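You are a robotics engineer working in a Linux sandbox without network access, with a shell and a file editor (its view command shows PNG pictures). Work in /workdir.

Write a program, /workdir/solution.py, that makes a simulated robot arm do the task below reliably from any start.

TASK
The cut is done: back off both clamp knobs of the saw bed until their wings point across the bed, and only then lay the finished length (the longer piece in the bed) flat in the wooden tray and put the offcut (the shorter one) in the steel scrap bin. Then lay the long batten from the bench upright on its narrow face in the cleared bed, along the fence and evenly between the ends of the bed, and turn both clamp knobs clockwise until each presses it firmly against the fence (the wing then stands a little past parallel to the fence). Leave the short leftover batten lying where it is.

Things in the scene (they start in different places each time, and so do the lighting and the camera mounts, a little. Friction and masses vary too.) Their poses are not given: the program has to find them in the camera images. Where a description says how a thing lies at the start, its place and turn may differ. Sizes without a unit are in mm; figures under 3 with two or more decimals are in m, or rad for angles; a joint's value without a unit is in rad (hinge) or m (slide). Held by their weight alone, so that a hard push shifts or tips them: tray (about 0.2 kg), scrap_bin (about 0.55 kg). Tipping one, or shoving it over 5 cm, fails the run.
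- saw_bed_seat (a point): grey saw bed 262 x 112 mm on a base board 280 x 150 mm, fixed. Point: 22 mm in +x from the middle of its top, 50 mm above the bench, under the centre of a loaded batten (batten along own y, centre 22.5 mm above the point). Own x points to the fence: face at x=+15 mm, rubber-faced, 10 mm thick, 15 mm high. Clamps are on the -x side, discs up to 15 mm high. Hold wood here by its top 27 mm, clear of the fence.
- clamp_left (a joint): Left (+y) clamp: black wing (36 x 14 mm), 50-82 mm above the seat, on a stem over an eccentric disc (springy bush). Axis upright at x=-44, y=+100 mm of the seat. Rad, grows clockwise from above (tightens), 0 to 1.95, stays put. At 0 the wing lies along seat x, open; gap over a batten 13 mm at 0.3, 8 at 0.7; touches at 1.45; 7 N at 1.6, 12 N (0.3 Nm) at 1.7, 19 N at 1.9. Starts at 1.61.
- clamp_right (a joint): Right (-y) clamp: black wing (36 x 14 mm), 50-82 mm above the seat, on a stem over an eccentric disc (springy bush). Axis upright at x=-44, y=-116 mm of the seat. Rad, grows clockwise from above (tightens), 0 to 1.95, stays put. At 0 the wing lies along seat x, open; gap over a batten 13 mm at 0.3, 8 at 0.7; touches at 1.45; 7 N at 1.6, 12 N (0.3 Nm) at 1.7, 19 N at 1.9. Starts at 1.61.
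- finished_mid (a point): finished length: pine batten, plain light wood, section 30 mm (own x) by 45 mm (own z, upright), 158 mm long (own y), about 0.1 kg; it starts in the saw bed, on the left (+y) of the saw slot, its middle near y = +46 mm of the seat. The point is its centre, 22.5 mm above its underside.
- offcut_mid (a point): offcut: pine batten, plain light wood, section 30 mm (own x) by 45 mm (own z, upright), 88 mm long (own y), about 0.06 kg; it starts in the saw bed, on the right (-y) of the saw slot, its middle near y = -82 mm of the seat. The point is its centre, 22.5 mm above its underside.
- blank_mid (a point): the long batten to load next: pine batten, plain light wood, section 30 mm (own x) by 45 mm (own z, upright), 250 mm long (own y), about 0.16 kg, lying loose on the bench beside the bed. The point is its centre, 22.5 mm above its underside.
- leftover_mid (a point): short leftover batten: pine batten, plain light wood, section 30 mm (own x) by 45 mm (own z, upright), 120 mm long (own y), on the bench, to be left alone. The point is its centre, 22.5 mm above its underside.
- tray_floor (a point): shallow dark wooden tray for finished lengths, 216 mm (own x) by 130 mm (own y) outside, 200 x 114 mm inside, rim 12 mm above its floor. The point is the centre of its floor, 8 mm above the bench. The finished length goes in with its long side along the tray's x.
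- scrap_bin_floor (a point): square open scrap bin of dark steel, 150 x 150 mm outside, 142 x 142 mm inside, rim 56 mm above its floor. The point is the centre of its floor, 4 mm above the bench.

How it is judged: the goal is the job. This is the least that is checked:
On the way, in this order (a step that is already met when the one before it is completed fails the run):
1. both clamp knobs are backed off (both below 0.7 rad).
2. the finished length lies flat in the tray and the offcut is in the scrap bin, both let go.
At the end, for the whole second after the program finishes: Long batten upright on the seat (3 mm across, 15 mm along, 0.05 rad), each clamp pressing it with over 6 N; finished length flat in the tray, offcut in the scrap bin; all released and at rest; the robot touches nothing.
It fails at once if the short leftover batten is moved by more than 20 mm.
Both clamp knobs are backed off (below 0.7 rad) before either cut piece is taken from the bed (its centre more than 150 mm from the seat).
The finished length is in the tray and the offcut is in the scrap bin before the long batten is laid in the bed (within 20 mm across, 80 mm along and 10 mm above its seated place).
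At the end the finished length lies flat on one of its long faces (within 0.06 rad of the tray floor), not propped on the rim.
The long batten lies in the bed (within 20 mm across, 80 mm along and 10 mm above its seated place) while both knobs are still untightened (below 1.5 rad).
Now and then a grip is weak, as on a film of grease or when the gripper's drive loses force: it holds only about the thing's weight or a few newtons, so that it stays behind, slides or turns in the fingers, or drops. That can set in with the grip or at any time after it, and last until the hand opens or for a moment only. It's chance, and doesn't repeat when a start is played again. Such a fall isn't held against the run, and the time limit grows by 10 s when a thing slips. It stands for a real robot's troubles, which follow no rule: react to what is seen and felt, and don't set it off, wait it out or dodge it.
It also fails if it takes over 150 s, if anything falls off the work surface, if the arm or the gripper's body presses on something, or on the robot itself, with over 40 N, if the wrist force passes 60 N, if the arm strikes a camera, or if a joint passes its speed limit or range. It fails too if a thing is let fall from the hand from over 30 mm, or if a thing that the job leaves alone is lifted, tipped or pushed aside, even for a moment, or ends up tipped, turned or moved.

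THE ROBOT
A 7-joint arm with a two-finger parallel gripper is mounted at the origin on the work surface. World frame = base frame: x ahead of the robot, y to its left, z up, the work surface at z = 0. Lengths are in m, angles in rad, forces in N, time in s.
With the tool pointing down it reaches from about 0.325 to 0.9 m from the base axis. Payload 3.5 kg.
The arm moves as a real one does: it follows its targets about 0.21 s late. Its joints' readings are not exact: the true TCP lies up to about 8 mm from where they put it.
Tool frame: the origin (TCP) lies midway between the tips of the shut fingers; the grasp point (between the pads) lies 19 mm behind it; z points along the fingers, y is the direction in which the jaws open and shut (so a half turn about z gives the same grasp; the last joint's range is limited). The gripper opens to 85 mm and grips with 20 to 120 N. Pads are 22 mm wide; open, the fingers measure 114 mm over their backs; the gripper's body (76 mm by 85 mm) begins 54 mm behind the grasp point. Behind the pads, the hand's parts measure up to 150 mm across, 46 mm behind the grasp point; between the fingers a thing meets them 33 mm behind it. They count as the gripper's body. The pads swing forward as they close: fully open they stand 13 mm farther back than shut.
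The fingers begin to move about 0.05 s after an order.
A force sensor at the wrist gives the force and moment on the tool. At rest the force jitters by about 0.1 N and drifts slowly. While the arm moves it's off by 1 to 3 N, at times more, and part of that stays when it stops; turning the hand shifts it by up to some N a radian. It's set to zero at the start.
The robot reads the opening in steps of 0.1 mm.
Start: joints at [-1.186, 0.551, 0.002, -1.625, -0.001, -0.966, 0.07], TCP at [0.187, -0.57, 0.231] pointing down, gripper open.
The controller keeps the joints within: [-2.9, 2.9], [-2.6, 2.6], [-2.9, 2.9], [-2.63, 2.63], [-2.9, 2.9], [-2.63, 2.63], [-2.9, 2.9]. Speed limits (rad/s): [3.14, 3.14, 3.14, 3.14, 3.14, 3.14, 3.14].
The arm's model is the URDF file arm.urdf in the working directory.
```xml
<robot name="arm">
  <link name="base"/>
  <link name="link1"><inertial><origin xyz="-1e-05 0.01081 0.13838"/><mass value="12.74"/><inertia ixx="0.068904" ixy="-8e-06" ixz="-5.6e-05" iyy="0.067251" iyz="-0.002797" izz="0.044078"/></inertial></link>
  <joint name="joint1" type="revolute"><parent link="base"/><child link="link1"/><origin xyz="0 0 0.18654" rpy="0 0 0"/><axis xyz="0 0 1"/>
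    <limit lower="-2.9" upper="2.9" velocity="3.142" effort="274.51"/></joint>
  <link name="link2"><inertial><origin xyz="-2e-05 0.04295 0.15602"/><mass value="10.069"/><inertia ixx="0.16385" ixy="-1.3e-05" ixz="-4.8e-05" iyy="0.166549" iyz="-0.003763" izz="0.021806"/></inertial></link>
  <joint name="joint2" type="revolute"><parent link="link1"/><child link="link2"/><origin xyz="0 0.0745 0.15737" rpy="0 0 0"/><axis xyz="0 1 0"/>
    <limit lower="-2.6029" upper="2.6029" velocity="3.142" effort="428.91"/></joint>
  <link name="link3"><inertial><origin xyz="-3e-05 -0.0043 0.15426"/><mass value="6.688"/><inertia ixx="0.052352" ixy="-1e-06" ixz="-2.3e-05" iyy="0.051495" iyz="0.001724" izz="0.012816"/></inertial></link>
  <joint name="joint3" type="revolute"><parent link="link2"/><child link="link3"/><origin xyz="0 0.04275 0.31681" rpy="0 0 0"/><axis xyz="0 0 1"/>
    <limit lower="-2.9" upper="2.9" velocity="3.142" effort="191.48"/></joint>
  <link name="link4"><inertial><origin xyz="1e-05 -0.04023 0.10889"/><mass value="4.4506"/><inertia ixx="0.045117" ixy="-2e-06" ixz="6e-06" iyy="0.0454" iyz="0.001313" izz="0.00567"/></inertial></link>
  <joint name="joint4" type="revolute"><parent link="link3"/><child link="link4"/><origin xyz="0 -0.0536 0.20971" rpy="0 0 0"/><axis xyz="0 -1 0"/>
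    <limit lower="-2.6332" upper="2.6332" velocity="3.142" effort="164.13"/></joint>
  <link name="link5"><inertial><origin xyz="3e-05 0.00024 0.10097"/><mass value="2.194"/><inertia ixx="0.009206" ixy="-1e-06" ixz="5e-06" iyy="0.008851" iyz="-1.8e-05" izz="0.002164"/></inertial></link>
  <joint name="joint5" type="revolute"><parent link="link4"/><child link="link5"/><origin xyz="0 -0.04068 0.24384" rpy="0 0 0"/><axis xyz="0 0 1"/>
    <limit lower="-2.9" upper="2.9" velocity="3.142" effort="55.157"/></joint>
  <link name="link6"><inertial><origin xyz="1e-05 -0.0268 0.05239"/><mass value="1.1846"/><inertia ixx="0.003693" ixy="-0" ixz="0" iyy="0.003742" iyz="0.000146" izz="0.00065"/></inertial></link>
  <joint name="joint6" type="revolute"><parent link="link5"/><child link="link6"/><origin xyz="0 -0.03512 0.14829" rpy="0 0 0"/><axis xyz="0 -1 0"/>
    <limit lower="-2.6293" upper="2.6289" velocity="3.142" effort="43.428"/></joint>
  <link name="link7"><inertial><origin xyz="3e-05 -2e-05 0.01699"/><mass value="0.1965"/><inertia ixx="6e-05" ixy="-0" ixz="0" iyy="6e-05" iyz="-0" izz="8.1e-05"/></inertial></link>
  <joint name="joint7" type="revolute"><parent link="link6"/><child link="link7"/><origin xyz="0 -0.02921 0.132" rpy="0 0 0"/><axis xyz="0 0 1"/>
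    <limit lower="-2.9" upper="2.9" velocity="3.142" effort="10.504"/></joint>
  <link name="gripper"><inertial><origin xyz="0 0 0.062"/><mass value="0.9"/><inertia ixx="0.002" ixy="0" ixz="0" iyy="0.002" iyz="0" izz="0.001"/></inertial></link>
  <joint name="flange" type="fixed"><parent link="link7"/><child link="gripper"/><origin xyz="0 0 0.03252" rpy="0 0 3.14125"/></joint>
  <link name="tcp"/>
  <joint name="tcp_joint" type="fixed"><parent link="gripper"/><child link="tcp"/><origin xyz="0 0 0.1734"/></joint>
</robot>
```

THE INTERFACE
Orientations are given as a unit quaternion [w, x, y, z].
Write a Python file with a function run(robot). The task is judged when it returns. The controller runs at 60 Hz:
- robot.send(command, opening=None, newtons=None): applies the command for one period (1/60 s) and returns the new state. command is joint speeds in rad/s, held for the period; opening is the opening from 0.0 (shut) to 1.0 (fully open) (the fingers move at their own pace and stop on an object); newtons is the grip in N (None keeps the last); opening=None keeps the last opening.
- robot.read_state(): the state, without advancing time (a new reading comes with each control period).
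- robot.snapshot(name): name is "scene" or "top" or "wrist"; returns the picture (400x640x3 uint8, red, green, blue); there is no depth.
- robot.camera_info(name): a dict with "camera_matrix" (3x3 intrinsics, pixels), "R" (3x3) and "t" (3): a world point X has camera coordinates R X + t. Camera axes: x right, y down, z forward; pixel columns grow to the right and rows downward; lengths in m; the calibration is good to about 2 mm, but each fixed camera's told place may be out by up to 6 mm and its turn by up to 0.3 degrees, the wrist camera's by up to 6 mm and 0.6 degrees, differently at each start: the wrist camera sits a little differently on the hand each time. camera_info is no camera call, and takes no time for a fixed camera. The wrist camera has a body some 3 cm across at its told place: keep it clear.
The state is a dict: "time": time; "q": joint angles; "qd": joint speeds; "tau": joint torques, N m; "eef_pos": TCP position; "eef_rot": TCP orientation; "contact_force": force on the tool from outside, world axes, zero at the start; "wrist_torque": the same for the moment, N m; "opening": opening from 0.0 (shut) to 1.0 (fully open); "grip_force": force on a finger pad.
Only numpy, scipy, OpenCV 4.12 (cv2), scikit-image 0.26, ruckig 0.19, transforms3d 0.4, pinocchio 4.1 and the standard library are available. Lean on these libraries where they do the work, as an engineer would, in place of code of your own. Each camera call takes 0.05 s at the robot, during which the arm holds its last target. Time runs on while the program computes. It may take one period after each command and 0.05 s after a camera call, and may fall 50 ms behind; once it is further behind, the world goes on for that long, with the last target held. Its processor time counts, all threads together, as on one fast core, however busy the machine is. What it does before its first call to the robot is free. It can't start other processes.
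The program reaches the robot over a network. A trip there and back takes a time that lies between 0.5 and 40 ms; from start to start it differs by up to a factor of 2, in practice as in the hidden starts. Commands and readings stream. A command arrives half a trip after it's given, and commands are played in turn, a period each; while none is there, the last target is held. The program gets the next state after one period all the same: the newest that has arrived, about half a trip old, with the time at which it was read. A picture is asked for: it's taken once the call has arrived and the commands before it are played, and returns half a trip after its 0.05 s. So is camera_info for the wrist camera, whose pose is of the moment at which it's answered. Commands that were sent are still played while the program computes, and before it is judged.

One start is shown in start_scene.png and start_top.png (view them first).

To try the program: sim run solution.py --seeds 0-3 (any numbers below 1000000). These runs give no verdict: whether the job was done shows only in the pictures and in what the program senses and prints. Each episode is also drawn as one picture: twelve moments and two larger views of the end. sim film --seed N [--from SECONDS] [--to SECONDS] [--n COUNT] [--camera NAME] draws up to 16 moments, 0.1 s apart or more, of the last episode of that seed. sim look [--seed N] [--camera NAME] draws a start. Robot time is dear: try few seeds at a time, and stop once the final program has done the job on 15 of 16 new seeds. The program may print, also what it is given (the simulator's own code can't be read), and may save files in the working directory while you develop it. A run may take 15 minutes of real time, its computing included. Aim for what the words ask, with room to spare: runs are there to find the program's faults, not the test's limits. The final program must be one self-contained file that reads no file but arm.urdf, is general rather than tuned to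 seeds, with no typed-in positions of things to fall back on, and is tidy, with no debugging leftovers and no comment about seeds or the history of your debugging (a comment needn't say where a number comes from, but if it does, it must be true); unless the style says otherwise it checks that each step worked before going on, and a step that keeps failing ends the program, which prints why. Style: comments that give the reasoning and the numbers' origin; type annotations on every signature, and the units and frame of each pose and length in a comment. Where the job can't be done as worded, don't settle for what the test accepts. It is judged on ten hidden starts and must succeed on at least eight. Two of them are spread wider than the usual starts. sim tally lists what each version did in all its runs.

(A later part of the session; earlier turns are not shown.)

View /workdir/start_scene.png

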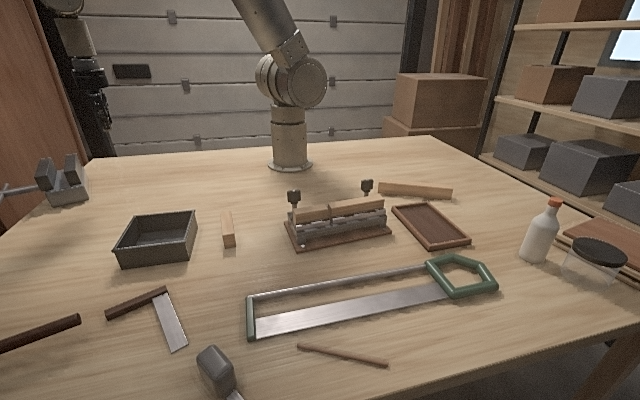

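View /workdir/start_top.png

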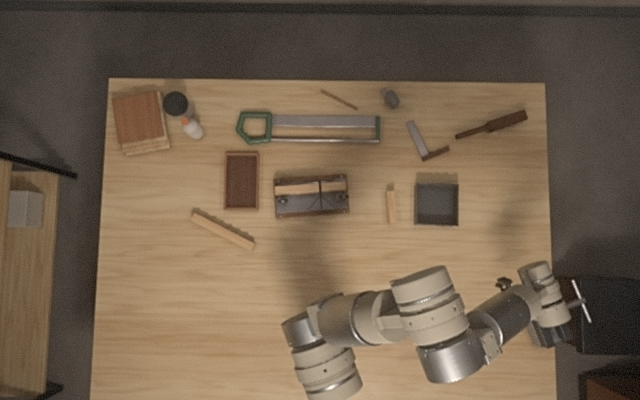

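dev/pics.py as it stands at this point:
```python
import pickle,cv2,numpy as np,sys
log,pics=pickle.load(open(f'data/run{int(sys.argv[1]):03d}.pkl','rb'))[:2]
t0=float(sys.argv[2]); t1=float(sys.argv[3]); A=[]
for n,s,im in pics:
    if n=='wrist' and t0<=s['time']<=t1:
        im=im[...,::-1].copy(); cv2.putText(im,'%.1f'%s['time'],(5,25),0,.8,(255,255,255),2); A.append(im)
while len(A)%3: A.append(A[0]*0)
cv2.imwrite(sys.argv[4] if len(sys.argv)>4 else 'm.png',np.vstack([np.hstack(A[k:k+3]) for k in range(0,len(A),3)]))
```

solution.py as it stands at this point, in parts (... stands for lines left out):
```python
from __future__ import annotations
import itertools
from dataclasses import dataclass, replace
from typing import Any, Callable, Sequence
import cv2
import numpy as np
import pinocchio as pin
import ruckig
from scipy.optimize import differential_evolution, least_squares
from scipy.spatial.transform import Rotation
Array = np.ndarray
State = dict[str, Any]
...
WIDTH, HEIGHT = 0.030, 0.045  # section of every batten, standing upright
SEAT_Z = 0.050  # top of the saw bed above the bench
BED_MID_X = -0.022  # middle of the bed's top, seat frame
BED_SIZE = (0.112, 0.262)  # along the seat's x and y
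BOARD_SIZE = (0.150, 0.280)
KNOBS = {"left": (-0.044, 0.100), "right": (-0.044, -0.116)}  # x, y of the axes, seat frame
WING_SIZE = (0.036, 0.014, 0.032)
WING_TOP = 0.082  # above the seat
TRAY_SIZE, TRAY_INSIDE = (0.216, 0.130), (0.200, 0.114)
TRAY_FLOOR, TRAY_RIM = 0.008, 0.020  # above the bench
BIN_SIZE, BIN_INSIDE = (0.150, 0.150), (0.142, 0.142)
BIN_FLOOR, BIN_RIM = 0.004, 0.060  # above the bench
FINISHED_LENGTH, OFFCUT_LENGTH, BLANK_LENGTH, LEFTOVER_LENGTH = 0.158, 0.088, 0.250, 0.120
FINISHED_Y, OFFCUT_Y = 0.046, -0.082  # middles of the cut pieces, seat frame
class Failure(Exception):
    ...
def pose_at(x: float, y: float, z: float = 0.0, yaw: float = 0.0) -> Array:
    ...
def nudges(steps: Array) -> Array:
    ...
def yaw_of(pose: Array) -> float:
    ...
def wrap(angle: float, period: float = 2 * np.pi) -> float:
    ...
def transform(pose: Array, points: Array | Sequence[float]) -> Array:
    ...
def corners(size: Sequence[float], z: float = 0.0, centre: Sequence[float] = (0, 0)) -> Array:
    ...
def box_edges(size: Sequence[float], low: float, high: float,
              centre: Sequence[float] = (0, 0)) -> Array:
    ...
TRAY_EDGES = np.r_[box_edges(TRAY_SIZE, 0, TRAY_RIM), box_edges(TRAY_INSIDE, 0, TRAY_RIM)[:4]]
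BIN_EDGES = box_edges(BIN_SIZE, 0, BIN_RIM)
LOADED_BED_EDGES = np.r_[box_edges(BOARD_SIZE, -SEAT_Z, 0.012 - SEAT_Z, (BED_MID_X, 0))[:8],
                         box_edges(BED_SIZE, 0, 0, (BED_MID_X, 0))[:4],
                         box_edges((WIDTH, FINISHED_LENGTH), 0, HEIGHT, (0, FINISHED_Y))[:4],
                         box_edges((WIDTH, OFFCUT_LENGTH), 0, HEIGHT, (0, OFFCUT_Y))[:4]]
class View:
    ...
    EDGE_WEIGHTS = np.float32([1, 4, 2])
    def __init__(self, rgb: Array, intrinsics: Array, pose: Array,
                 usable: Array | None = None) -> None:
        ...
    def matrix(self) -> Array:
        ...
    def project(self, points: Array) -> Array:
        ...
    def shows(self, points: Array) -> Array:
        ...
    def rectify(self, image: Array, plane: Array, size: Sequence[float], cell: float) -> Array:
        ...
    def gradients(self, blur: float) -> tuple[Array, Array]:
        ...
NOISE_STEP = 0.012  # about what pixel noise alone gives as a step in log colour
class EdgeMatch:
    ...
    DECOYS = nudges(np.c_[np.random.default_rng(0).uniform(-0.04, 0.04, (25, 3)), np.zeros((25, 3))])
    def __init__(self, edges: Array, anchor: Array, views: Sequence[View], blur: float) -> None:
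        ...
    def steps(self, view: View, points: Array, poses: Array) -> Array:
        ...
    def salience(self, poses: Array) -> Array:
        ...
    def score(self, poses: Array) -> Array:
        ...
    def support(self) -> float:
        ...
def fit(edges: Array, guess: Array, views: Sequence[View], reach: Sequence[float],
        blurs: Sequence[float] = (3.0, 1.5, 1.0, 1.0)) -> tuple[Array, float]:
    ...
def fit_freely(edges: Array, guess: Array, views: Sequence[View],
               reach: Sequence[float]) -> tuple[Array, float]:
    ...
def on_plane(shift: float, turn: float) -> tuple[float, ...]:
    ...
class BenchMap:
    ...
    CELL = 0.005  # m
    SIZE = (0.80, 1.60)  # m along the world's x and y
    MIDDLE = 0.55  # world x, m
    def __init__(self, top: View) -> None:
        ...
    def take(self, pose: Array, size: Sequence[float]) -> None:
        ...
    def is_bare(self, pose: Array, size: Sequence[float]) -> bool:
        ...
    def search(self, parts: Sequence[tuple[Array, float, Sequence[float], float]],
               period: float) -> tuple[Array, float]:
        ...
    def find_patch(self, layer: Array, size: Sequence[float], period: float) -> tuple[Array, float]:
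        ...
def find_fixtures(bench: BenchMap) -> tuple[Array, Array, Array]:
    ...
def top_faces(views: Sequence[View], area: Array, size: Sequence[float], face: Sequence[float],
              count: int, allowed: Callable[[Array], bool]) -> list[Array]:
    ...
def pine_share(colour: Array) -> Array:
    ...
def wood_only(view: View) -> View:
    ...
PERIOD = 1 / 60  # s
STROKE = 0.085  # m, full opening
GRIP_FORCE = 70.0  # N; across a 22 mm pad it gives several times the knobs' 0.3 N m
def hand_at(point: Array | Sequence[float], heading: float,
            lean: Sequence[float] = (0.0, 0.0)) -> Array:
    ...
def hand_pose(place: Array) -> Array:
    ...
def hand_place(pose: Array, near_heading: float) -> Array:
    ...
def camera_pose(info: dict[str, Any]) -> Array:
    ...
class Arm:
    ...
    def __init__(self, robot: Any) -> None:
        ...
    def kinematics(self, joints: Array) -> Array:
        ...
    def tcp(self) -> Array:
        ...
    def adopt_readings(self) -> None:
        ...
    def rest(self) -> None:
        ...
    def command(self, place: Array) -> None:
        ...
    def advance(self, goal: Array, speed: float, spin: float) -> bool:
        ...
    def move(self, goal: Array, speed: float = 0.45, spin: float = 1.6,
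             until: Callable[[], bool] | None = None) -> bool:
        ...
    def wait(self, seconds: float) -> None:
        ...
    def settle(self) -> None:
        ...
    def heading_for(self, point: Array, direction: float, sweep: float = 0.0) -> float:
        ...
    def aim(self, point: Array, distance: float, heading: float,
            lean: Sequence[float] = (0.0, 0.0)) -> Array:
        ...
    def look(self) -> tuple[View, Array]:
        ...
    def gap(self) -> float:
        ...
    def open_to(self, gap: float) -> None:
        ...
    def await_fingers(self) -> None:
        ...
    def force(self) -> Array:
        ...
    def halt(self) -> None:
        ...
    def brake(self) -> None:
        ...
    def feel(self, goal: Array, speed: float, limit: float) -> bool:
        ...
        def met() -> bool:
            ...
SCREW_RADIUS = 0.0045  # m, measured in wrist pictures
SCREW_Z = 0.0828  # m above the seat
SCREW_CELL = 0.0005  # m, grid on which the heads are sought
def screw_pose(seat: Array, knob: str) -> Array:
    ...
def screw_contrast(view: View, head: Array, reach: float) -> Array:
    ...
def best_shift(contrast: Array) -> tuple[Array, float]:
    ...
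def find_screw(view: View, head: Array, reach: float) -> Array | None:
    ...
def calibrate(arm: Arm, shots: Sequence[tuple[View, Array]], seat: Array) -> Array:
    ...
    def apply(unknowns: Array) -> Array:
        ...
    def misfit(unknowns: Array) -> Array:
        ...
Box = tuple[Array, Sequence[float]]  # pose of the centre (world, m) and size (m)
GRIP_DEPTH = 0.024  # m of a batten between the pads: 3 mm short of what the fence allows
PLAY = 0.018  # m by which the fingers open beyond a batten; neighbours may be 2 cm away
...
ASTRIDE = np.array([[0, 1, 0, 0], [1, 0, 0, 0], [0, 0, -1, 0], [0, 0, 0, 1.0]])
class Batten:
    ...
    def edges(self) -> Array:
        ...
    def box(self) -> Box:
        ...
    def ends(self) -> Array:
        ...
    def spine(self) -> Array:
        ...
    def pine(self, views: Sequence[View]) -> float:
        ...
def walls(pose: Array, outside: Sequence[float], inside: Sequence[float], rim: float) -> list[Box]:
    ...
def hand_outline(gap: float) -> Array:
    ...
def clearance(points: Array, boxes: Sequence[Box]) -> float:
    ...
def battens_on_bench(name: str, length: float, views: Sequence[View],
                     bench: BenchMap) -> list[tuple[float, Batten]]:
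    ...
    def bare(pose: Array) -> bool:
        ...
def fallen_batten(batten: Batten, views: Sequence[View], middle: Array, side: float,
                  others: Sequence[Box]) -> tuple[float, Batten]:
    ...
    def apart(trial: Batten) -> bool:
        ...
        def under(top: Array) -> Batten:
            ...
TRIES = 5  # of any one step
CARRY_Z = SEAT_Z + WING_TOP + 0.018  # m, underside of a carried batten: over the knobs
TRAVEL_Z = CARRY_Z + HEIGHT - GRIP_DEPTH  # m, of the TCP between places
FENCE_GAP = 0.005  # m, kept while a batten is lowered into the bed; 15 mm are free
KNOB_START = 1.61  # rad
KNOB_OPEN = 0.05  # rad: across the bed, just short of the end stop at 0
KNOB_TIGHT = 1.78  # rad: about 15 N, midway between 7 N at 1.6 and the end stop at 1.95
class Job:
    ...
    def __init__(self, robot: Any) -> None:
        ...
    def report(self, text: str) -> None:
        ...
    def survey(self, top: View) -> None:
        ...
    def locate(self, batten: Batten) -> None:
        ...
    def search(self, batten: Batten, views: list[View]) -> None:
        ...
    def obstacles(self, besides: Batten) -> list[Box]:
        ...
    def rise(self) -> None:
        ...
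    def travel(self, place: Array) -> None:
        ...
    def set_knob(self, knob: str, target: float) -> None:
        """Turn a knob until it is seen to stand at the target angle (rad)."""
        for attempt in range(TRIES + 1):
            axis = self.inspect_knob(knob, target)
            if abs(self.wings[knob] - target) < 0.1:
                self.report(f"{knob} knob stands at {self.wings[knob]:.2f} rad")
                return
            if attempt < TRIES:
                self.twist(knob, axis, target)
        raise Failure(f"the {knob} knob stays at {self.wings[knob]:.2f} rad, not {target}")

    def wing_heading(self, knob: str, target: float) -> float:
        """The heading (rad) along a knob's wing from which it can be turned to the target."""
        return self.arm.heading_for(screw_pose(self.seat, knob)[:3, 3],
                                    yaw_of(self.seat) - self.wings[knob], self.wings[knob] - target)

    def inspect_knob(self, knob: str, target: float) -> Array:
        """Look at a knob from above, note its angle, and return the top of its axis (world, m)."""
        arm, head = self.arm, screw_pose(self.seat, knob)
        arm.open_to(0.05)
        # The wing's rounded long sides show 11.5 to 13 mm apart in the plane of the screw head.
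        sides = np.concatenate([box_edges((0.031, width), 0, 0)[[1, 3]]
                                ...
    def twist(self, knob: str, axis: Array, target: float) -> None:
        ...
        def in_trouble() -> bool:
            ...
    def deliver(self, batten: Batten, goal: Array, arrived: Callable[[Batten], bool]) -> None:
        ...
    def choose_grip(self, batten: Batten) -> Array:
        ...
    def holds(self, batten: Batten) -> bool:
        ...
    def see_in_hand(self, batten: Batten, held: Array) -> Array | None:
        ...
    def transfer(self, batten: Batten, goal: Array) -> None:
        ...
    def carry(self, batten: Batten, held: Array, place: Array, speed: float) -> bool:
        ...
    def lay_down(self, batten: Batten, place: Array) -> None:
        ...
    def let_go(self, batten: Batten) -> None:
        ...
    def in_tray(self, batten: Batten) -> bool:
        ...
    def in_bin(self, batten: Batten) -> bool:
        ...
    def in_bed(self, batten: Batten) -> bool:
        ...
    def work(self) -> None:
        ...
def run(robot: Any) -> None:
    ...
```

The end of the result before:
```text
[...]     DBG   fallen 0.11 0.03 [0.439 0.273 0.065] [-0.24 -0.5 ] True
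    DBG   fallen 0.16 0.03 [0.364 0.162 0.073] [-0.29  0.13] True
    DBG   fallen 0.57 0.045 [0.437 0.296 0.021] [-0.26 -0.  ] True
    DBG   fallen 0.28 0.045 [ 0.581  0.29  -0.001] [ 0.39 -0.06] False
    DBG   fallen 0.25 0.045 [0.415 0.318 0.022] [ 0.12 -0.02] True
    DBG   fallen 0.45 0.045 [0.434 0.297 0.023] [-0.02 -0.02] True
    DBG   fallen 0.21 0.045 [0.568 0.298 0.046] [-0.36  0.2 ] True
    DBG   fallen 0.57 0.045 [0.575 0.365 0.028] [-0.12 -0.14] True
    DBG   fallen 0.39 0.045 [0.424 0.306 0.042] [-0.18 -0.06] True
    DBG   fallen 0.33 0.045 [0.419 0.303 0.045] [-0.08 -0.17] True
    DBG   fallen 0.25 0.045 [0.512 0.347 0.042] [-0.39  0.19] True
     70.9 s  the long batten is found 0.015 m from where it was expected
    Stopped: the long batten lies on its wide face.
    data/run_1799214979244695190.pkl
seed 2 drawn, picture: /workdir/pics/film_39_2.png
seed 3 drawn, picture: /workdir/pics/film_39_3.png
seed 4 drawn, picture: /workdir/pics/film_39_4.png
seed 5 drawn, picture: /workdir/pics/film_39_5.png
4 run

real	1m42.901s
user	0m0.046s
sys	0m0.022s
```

```bash
cd /workdir; wc -l solution.py; python3 dev/pics.py 2 0 20; cat > dev/t6.py <<'E'
import pickle,sys,glob,time
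exec(open('solution.py').read())
EV=pickle.load(open('data/run005.pkl','rb'))[2]; A=[]
for e in EV:
    vs=[View(a,K,T,np.float32(u)) for a,K,T,u in e['views']]
    if e['name']=='survey':
        for v in vs[1:4]: w=wood_only(v); A.append(np.uint8(v.rgb*(.4+.6*w.usable[...,None])))
e=[e for e in EV if e['name']=='locate'][-1]; A+=[v[0] for v in e['views']]
EV=pickle.load(open('data/run003.pkl','rb'))[2]; A+=[e['views'][0][0] for e in EV if e['name']=='inspect_knob'][:3]
cv2.imwrite('m2.png',np.vstack([np.hstack(A[k:k+3]) for k in range(0,9,3)])[...,::-1])
E
python3 dev/t6.py
```

View /workdir/m.png

View /workdir/m2.png

```text
1239 solution.py
```

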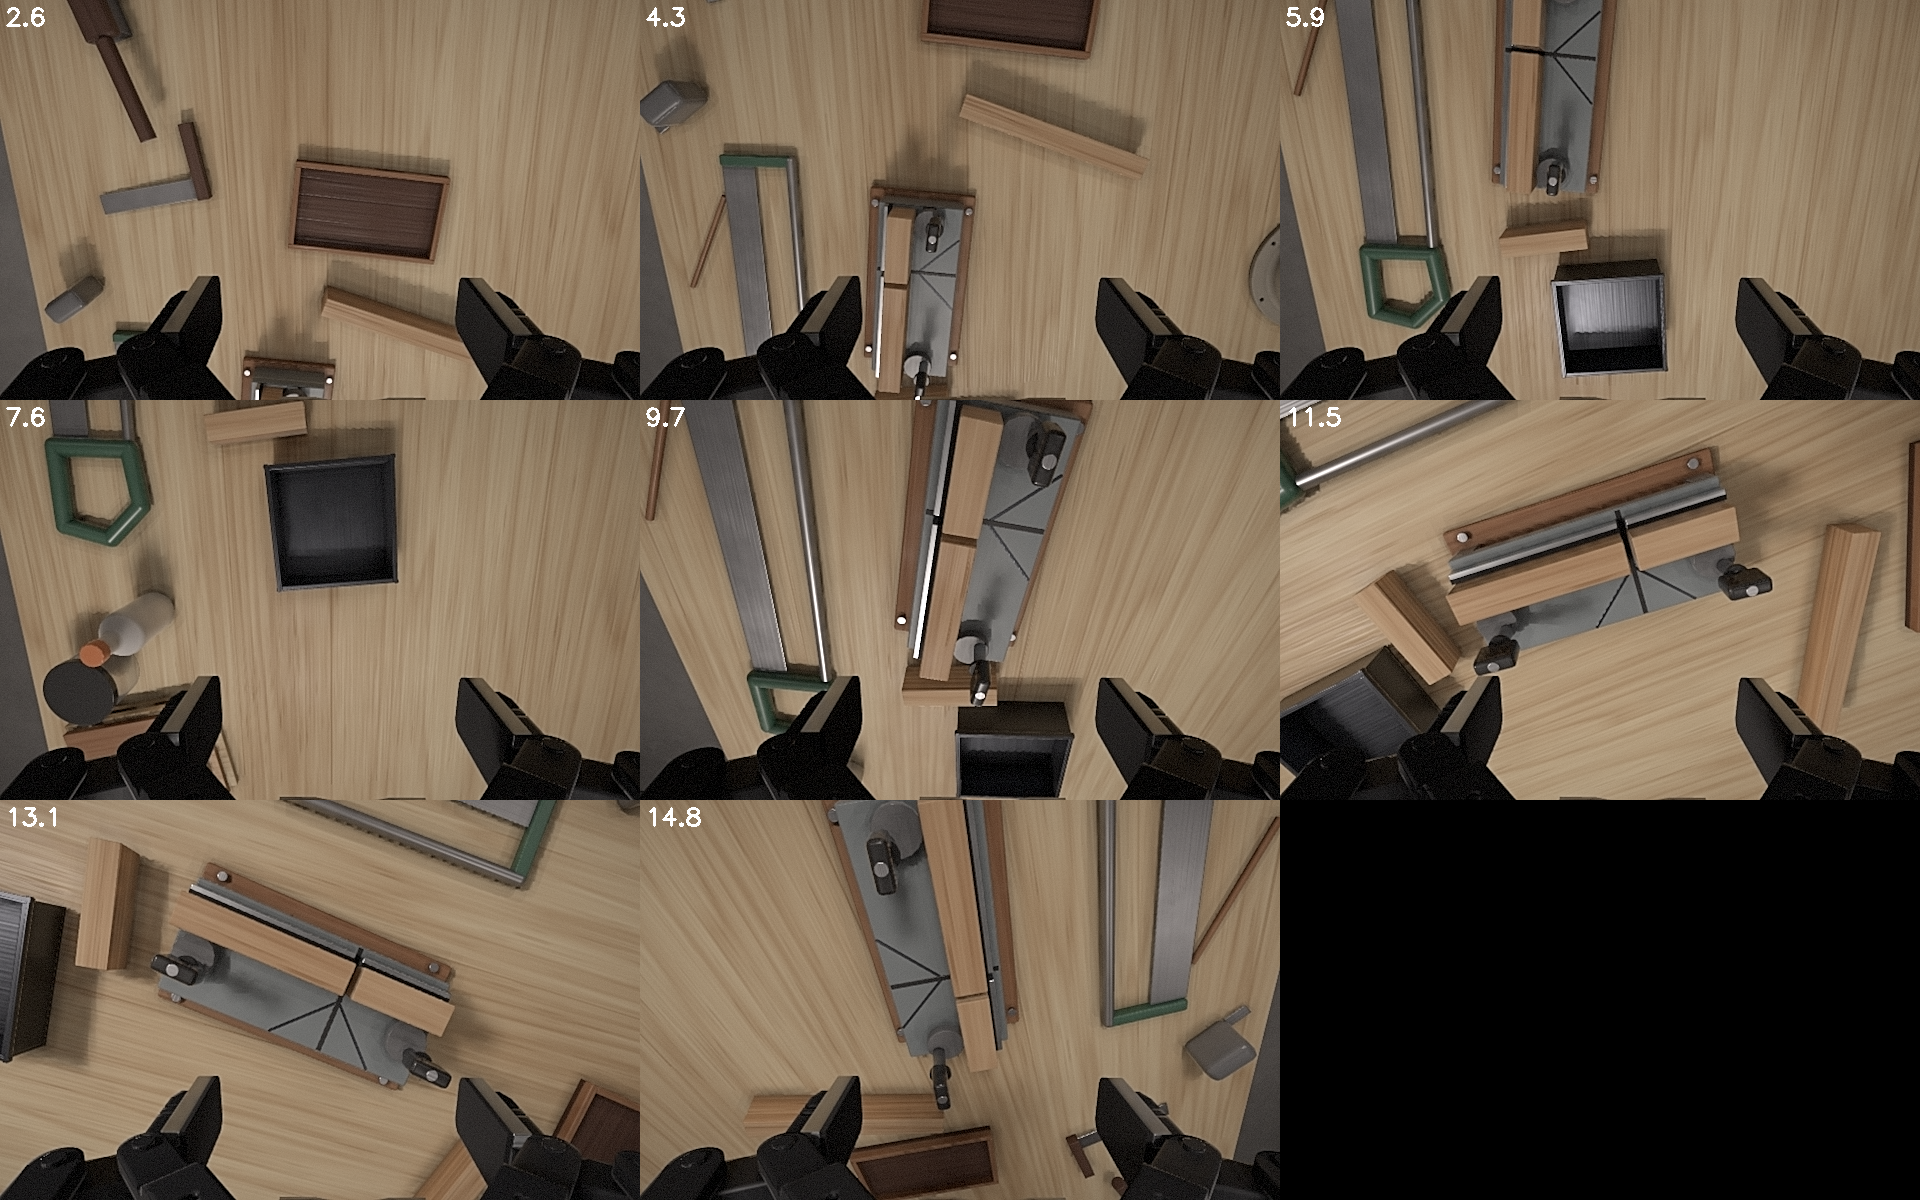

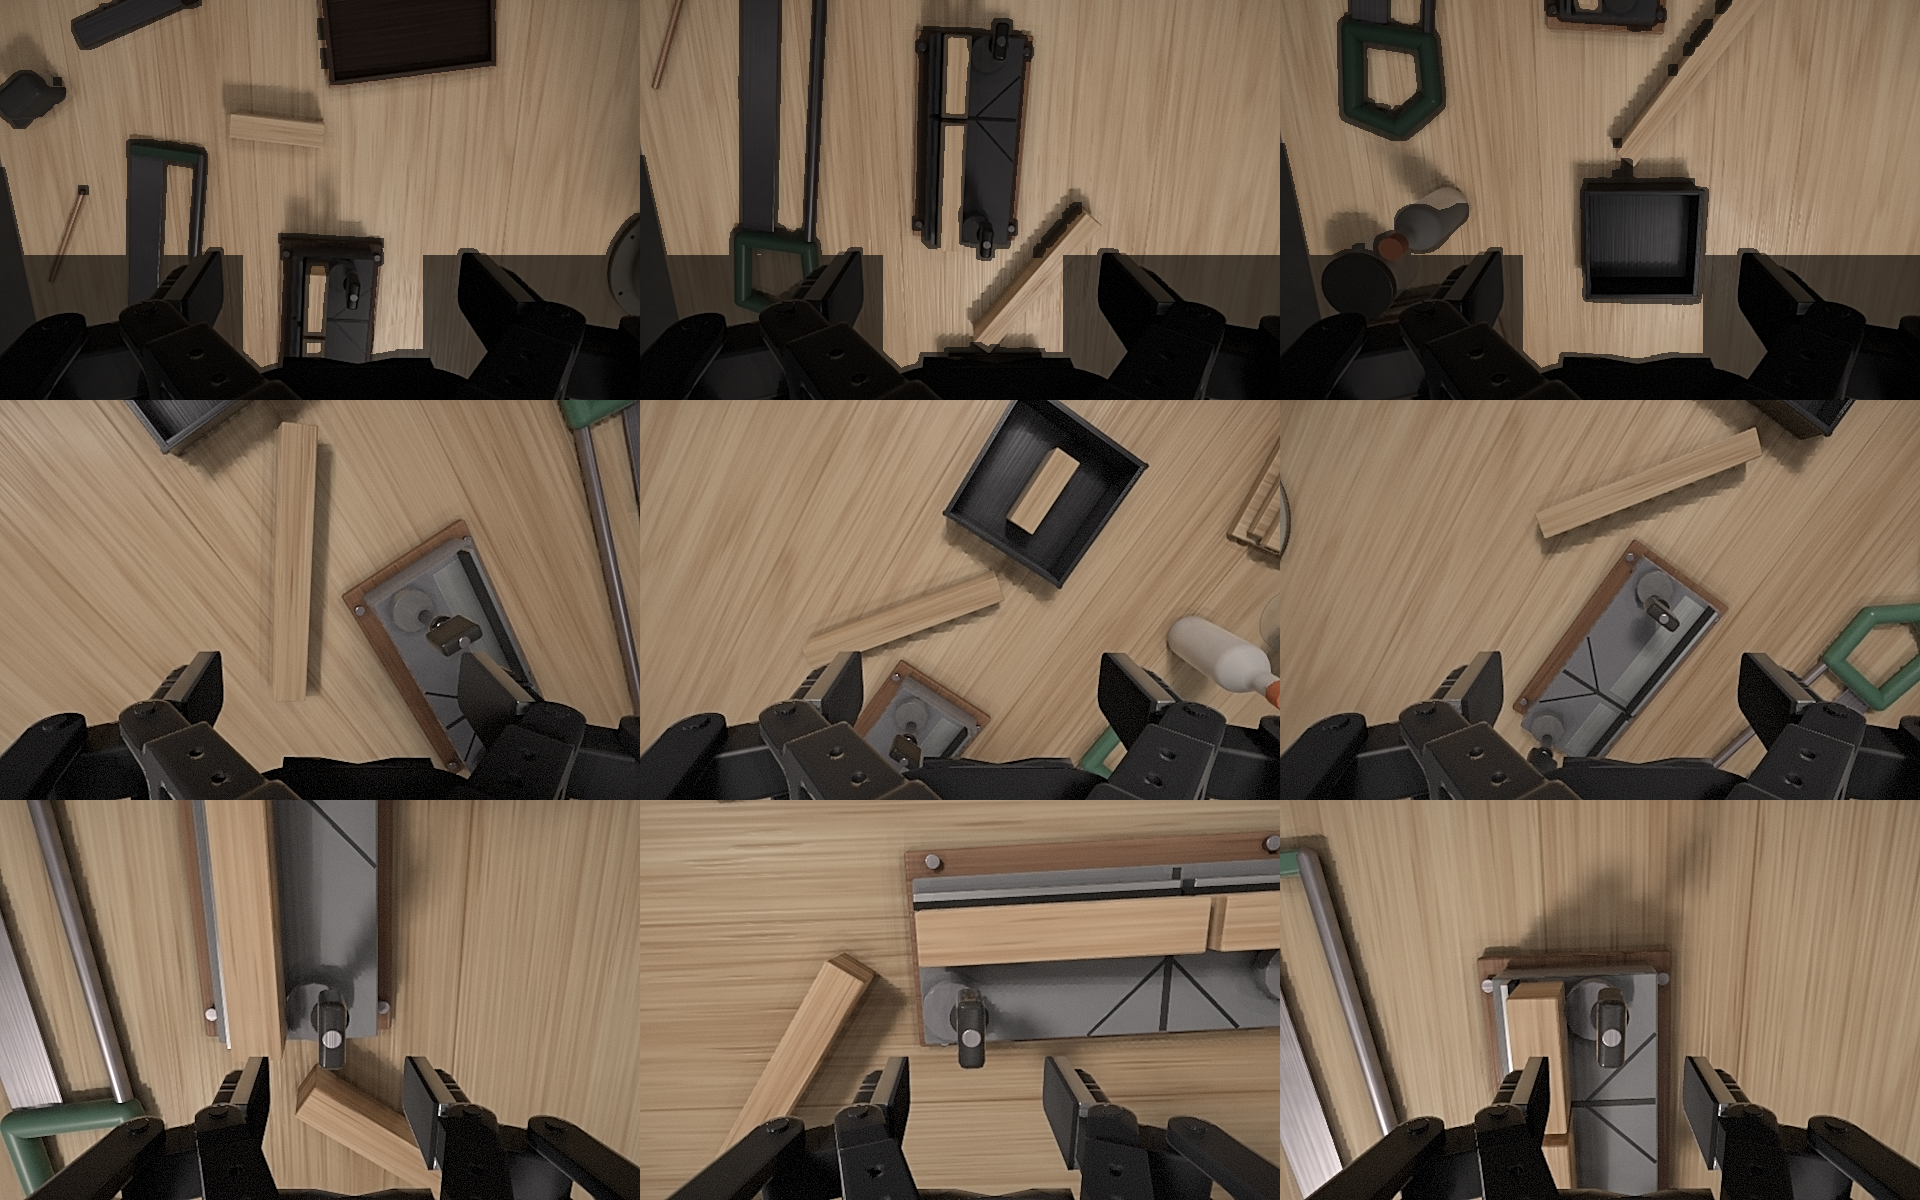

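```bash
cd /workdir; cat > dev/bench.py <<'E'
import pickle,sys,glob,time
sys.path.insert(0,'dev')
exec(open('solution.py').read())
np.set_printoptions(precision=3,suppress=True,linewidth=200)
def draw(im,view,edges,pose,col,S=1):
    eye=transform(np.linalg.inv(pose),view.pose[:3,3])
    for e in edges:
        if (e[2:]@(eye-e[0])).max()>0:
            a,b=((view.project(transform(pose,e[:2]))+.5)*S-.5)*16
            cv2.line(im,tuple(a.astype(int)),tuple(b.astype(int)),col,1,cv2.LINE_AA,4)
def sets(pat='*'):
    "name, top info, K, mount, [(rgb,q)]*8"
    d0=pickle.load(open('data/cal019.pkl','rb'))
    for f in sorted(glob.glob(f'data/cal{pat}.pkl')+glob.glob(f'data/run{pat}.pkl')):
        d=pickle.load(open(f,'rb'))
        if 'cal' in f: yield f[5:-4],d['top'],d0['K'],d0['mount'],[(a,q) for a,q,T in d['S'][:8]]
        else:
            log,pics=d[:2]; P={n:x for n,s,x in pics if n in('top','info_top')}; T=np.array([s['time'] for s,o,n in log])
            W=[(x,log[np.searchsorted(T,s['time'],side='right')][0]['q']) for n,s,x in pics if n=='wrist'][:8]
            yield f[5:-4],(P['top'],P['info_top']),d0['K'],d0['mount'],W
class Stub(Arm):
    def __init__(s,K,mount,W):
        s.model=pin.buildModelFromUrdf('arm.urdf'); s.data=s.model.createData(); s.tcp_frame=s.model.getFrameId('tcp'); s.joint_error=np.zeros(7); s.mount=mount; s.intrinsics=K; s.W=iter(W); s.robot=s; s.state={'time':0}
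    def move(s,*a,**k): pass
    def settle(s): pass
    def wait(s,t): pass
    def adopt_readings(s): pass
    def snapshot(s,n):
        a,q=next(s.W); s.state=dict(q=q,opening=1.,time=0); return a
def surveyed(top,K,mount,W):
    j=Job.__new__(Job); j.arm=Stub(K,mount,W); j.wings=dict.fromkeys(KNOBS,1.61); j.V=[]; ol=j.arm.look
    def look():
        r=ol(); j.V.append(r[0]); return r
    j.arm.look=look
    j.survey(View(top[0],top[1]['camera_matrix'],camera_pose(top[1]))); return j
E
cat > dev/t7.py <<'E'
exec(open('dev/bench.py').read())
for n,top,K,mount,W in sets():
    v=View(top[0],top[1]['camera_matrix'],camera_pose(top[1])); c=find_fixtures(BenchMap(v))[0]; r=fit(LOADED_BED_EDGES,c,[v],on_plane(.015,.1))
    d=np.linalg.inv(c)@r[0]; print(n,d[:2,3]*1000,round(yaw_of(d),3),round(r[1],2))
    if n=='run002':
        arm=Stub(K,mount,W); im=[]
        for i in range(8):
            w=arm.look()[0]; a=w.rgb[...,::-1].copy(); draw(a,w,LOADED_BED_EDGES,r[0],(0,255,0))
            for k in KNOBS: cv2.circle(a,tuple(w.project(screw_pose(r[0],k)[:3,3]).astype(int)),5,(0,0,255))
            im.append(a)
        a=cv2.resize(v.rgb[...,::-1],None,fx=4,fy=4,interpolation=cv2.INTER_CUBIC); draw(a,v,LOADED_BED_EDGES,r[0],(0,255,0),4); im[0]=a[450:850,950:1590]
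        cv2.imwrite('m.png',np.vstack([np.hstack([im[0],im[1],im[2]]),np.hstack(im[4:7])]))
E
python3 dev/t7.py
```

View /workdir/m.png

```text
cal005 [1.875 3.525] 0.019 0.76
cal006 [13.6    2.495] 0.06 0.36
cal007 [2.208 1.685] 0.007 0.7
cal013 [14.545  7.337] 0.035 0.35
cal014 [15.941  1.949] 0.019 0.36
cal019 [21.351 -3.894] -0.019 0.48
cal020 [16.976 -1.358] 0.001 0.47
run000 [12.902  5.001] -0.023 0.4
run001 [17.661  7.208] 0.052 0.42
run002 [20.136  3.193] -0.014 0.35
run003 [18.057  7.255] 0.008 0.35
run004 [17.403  0.109] -0.015 0.46
run005 [1.875 3.525] 0.019 0.76
```

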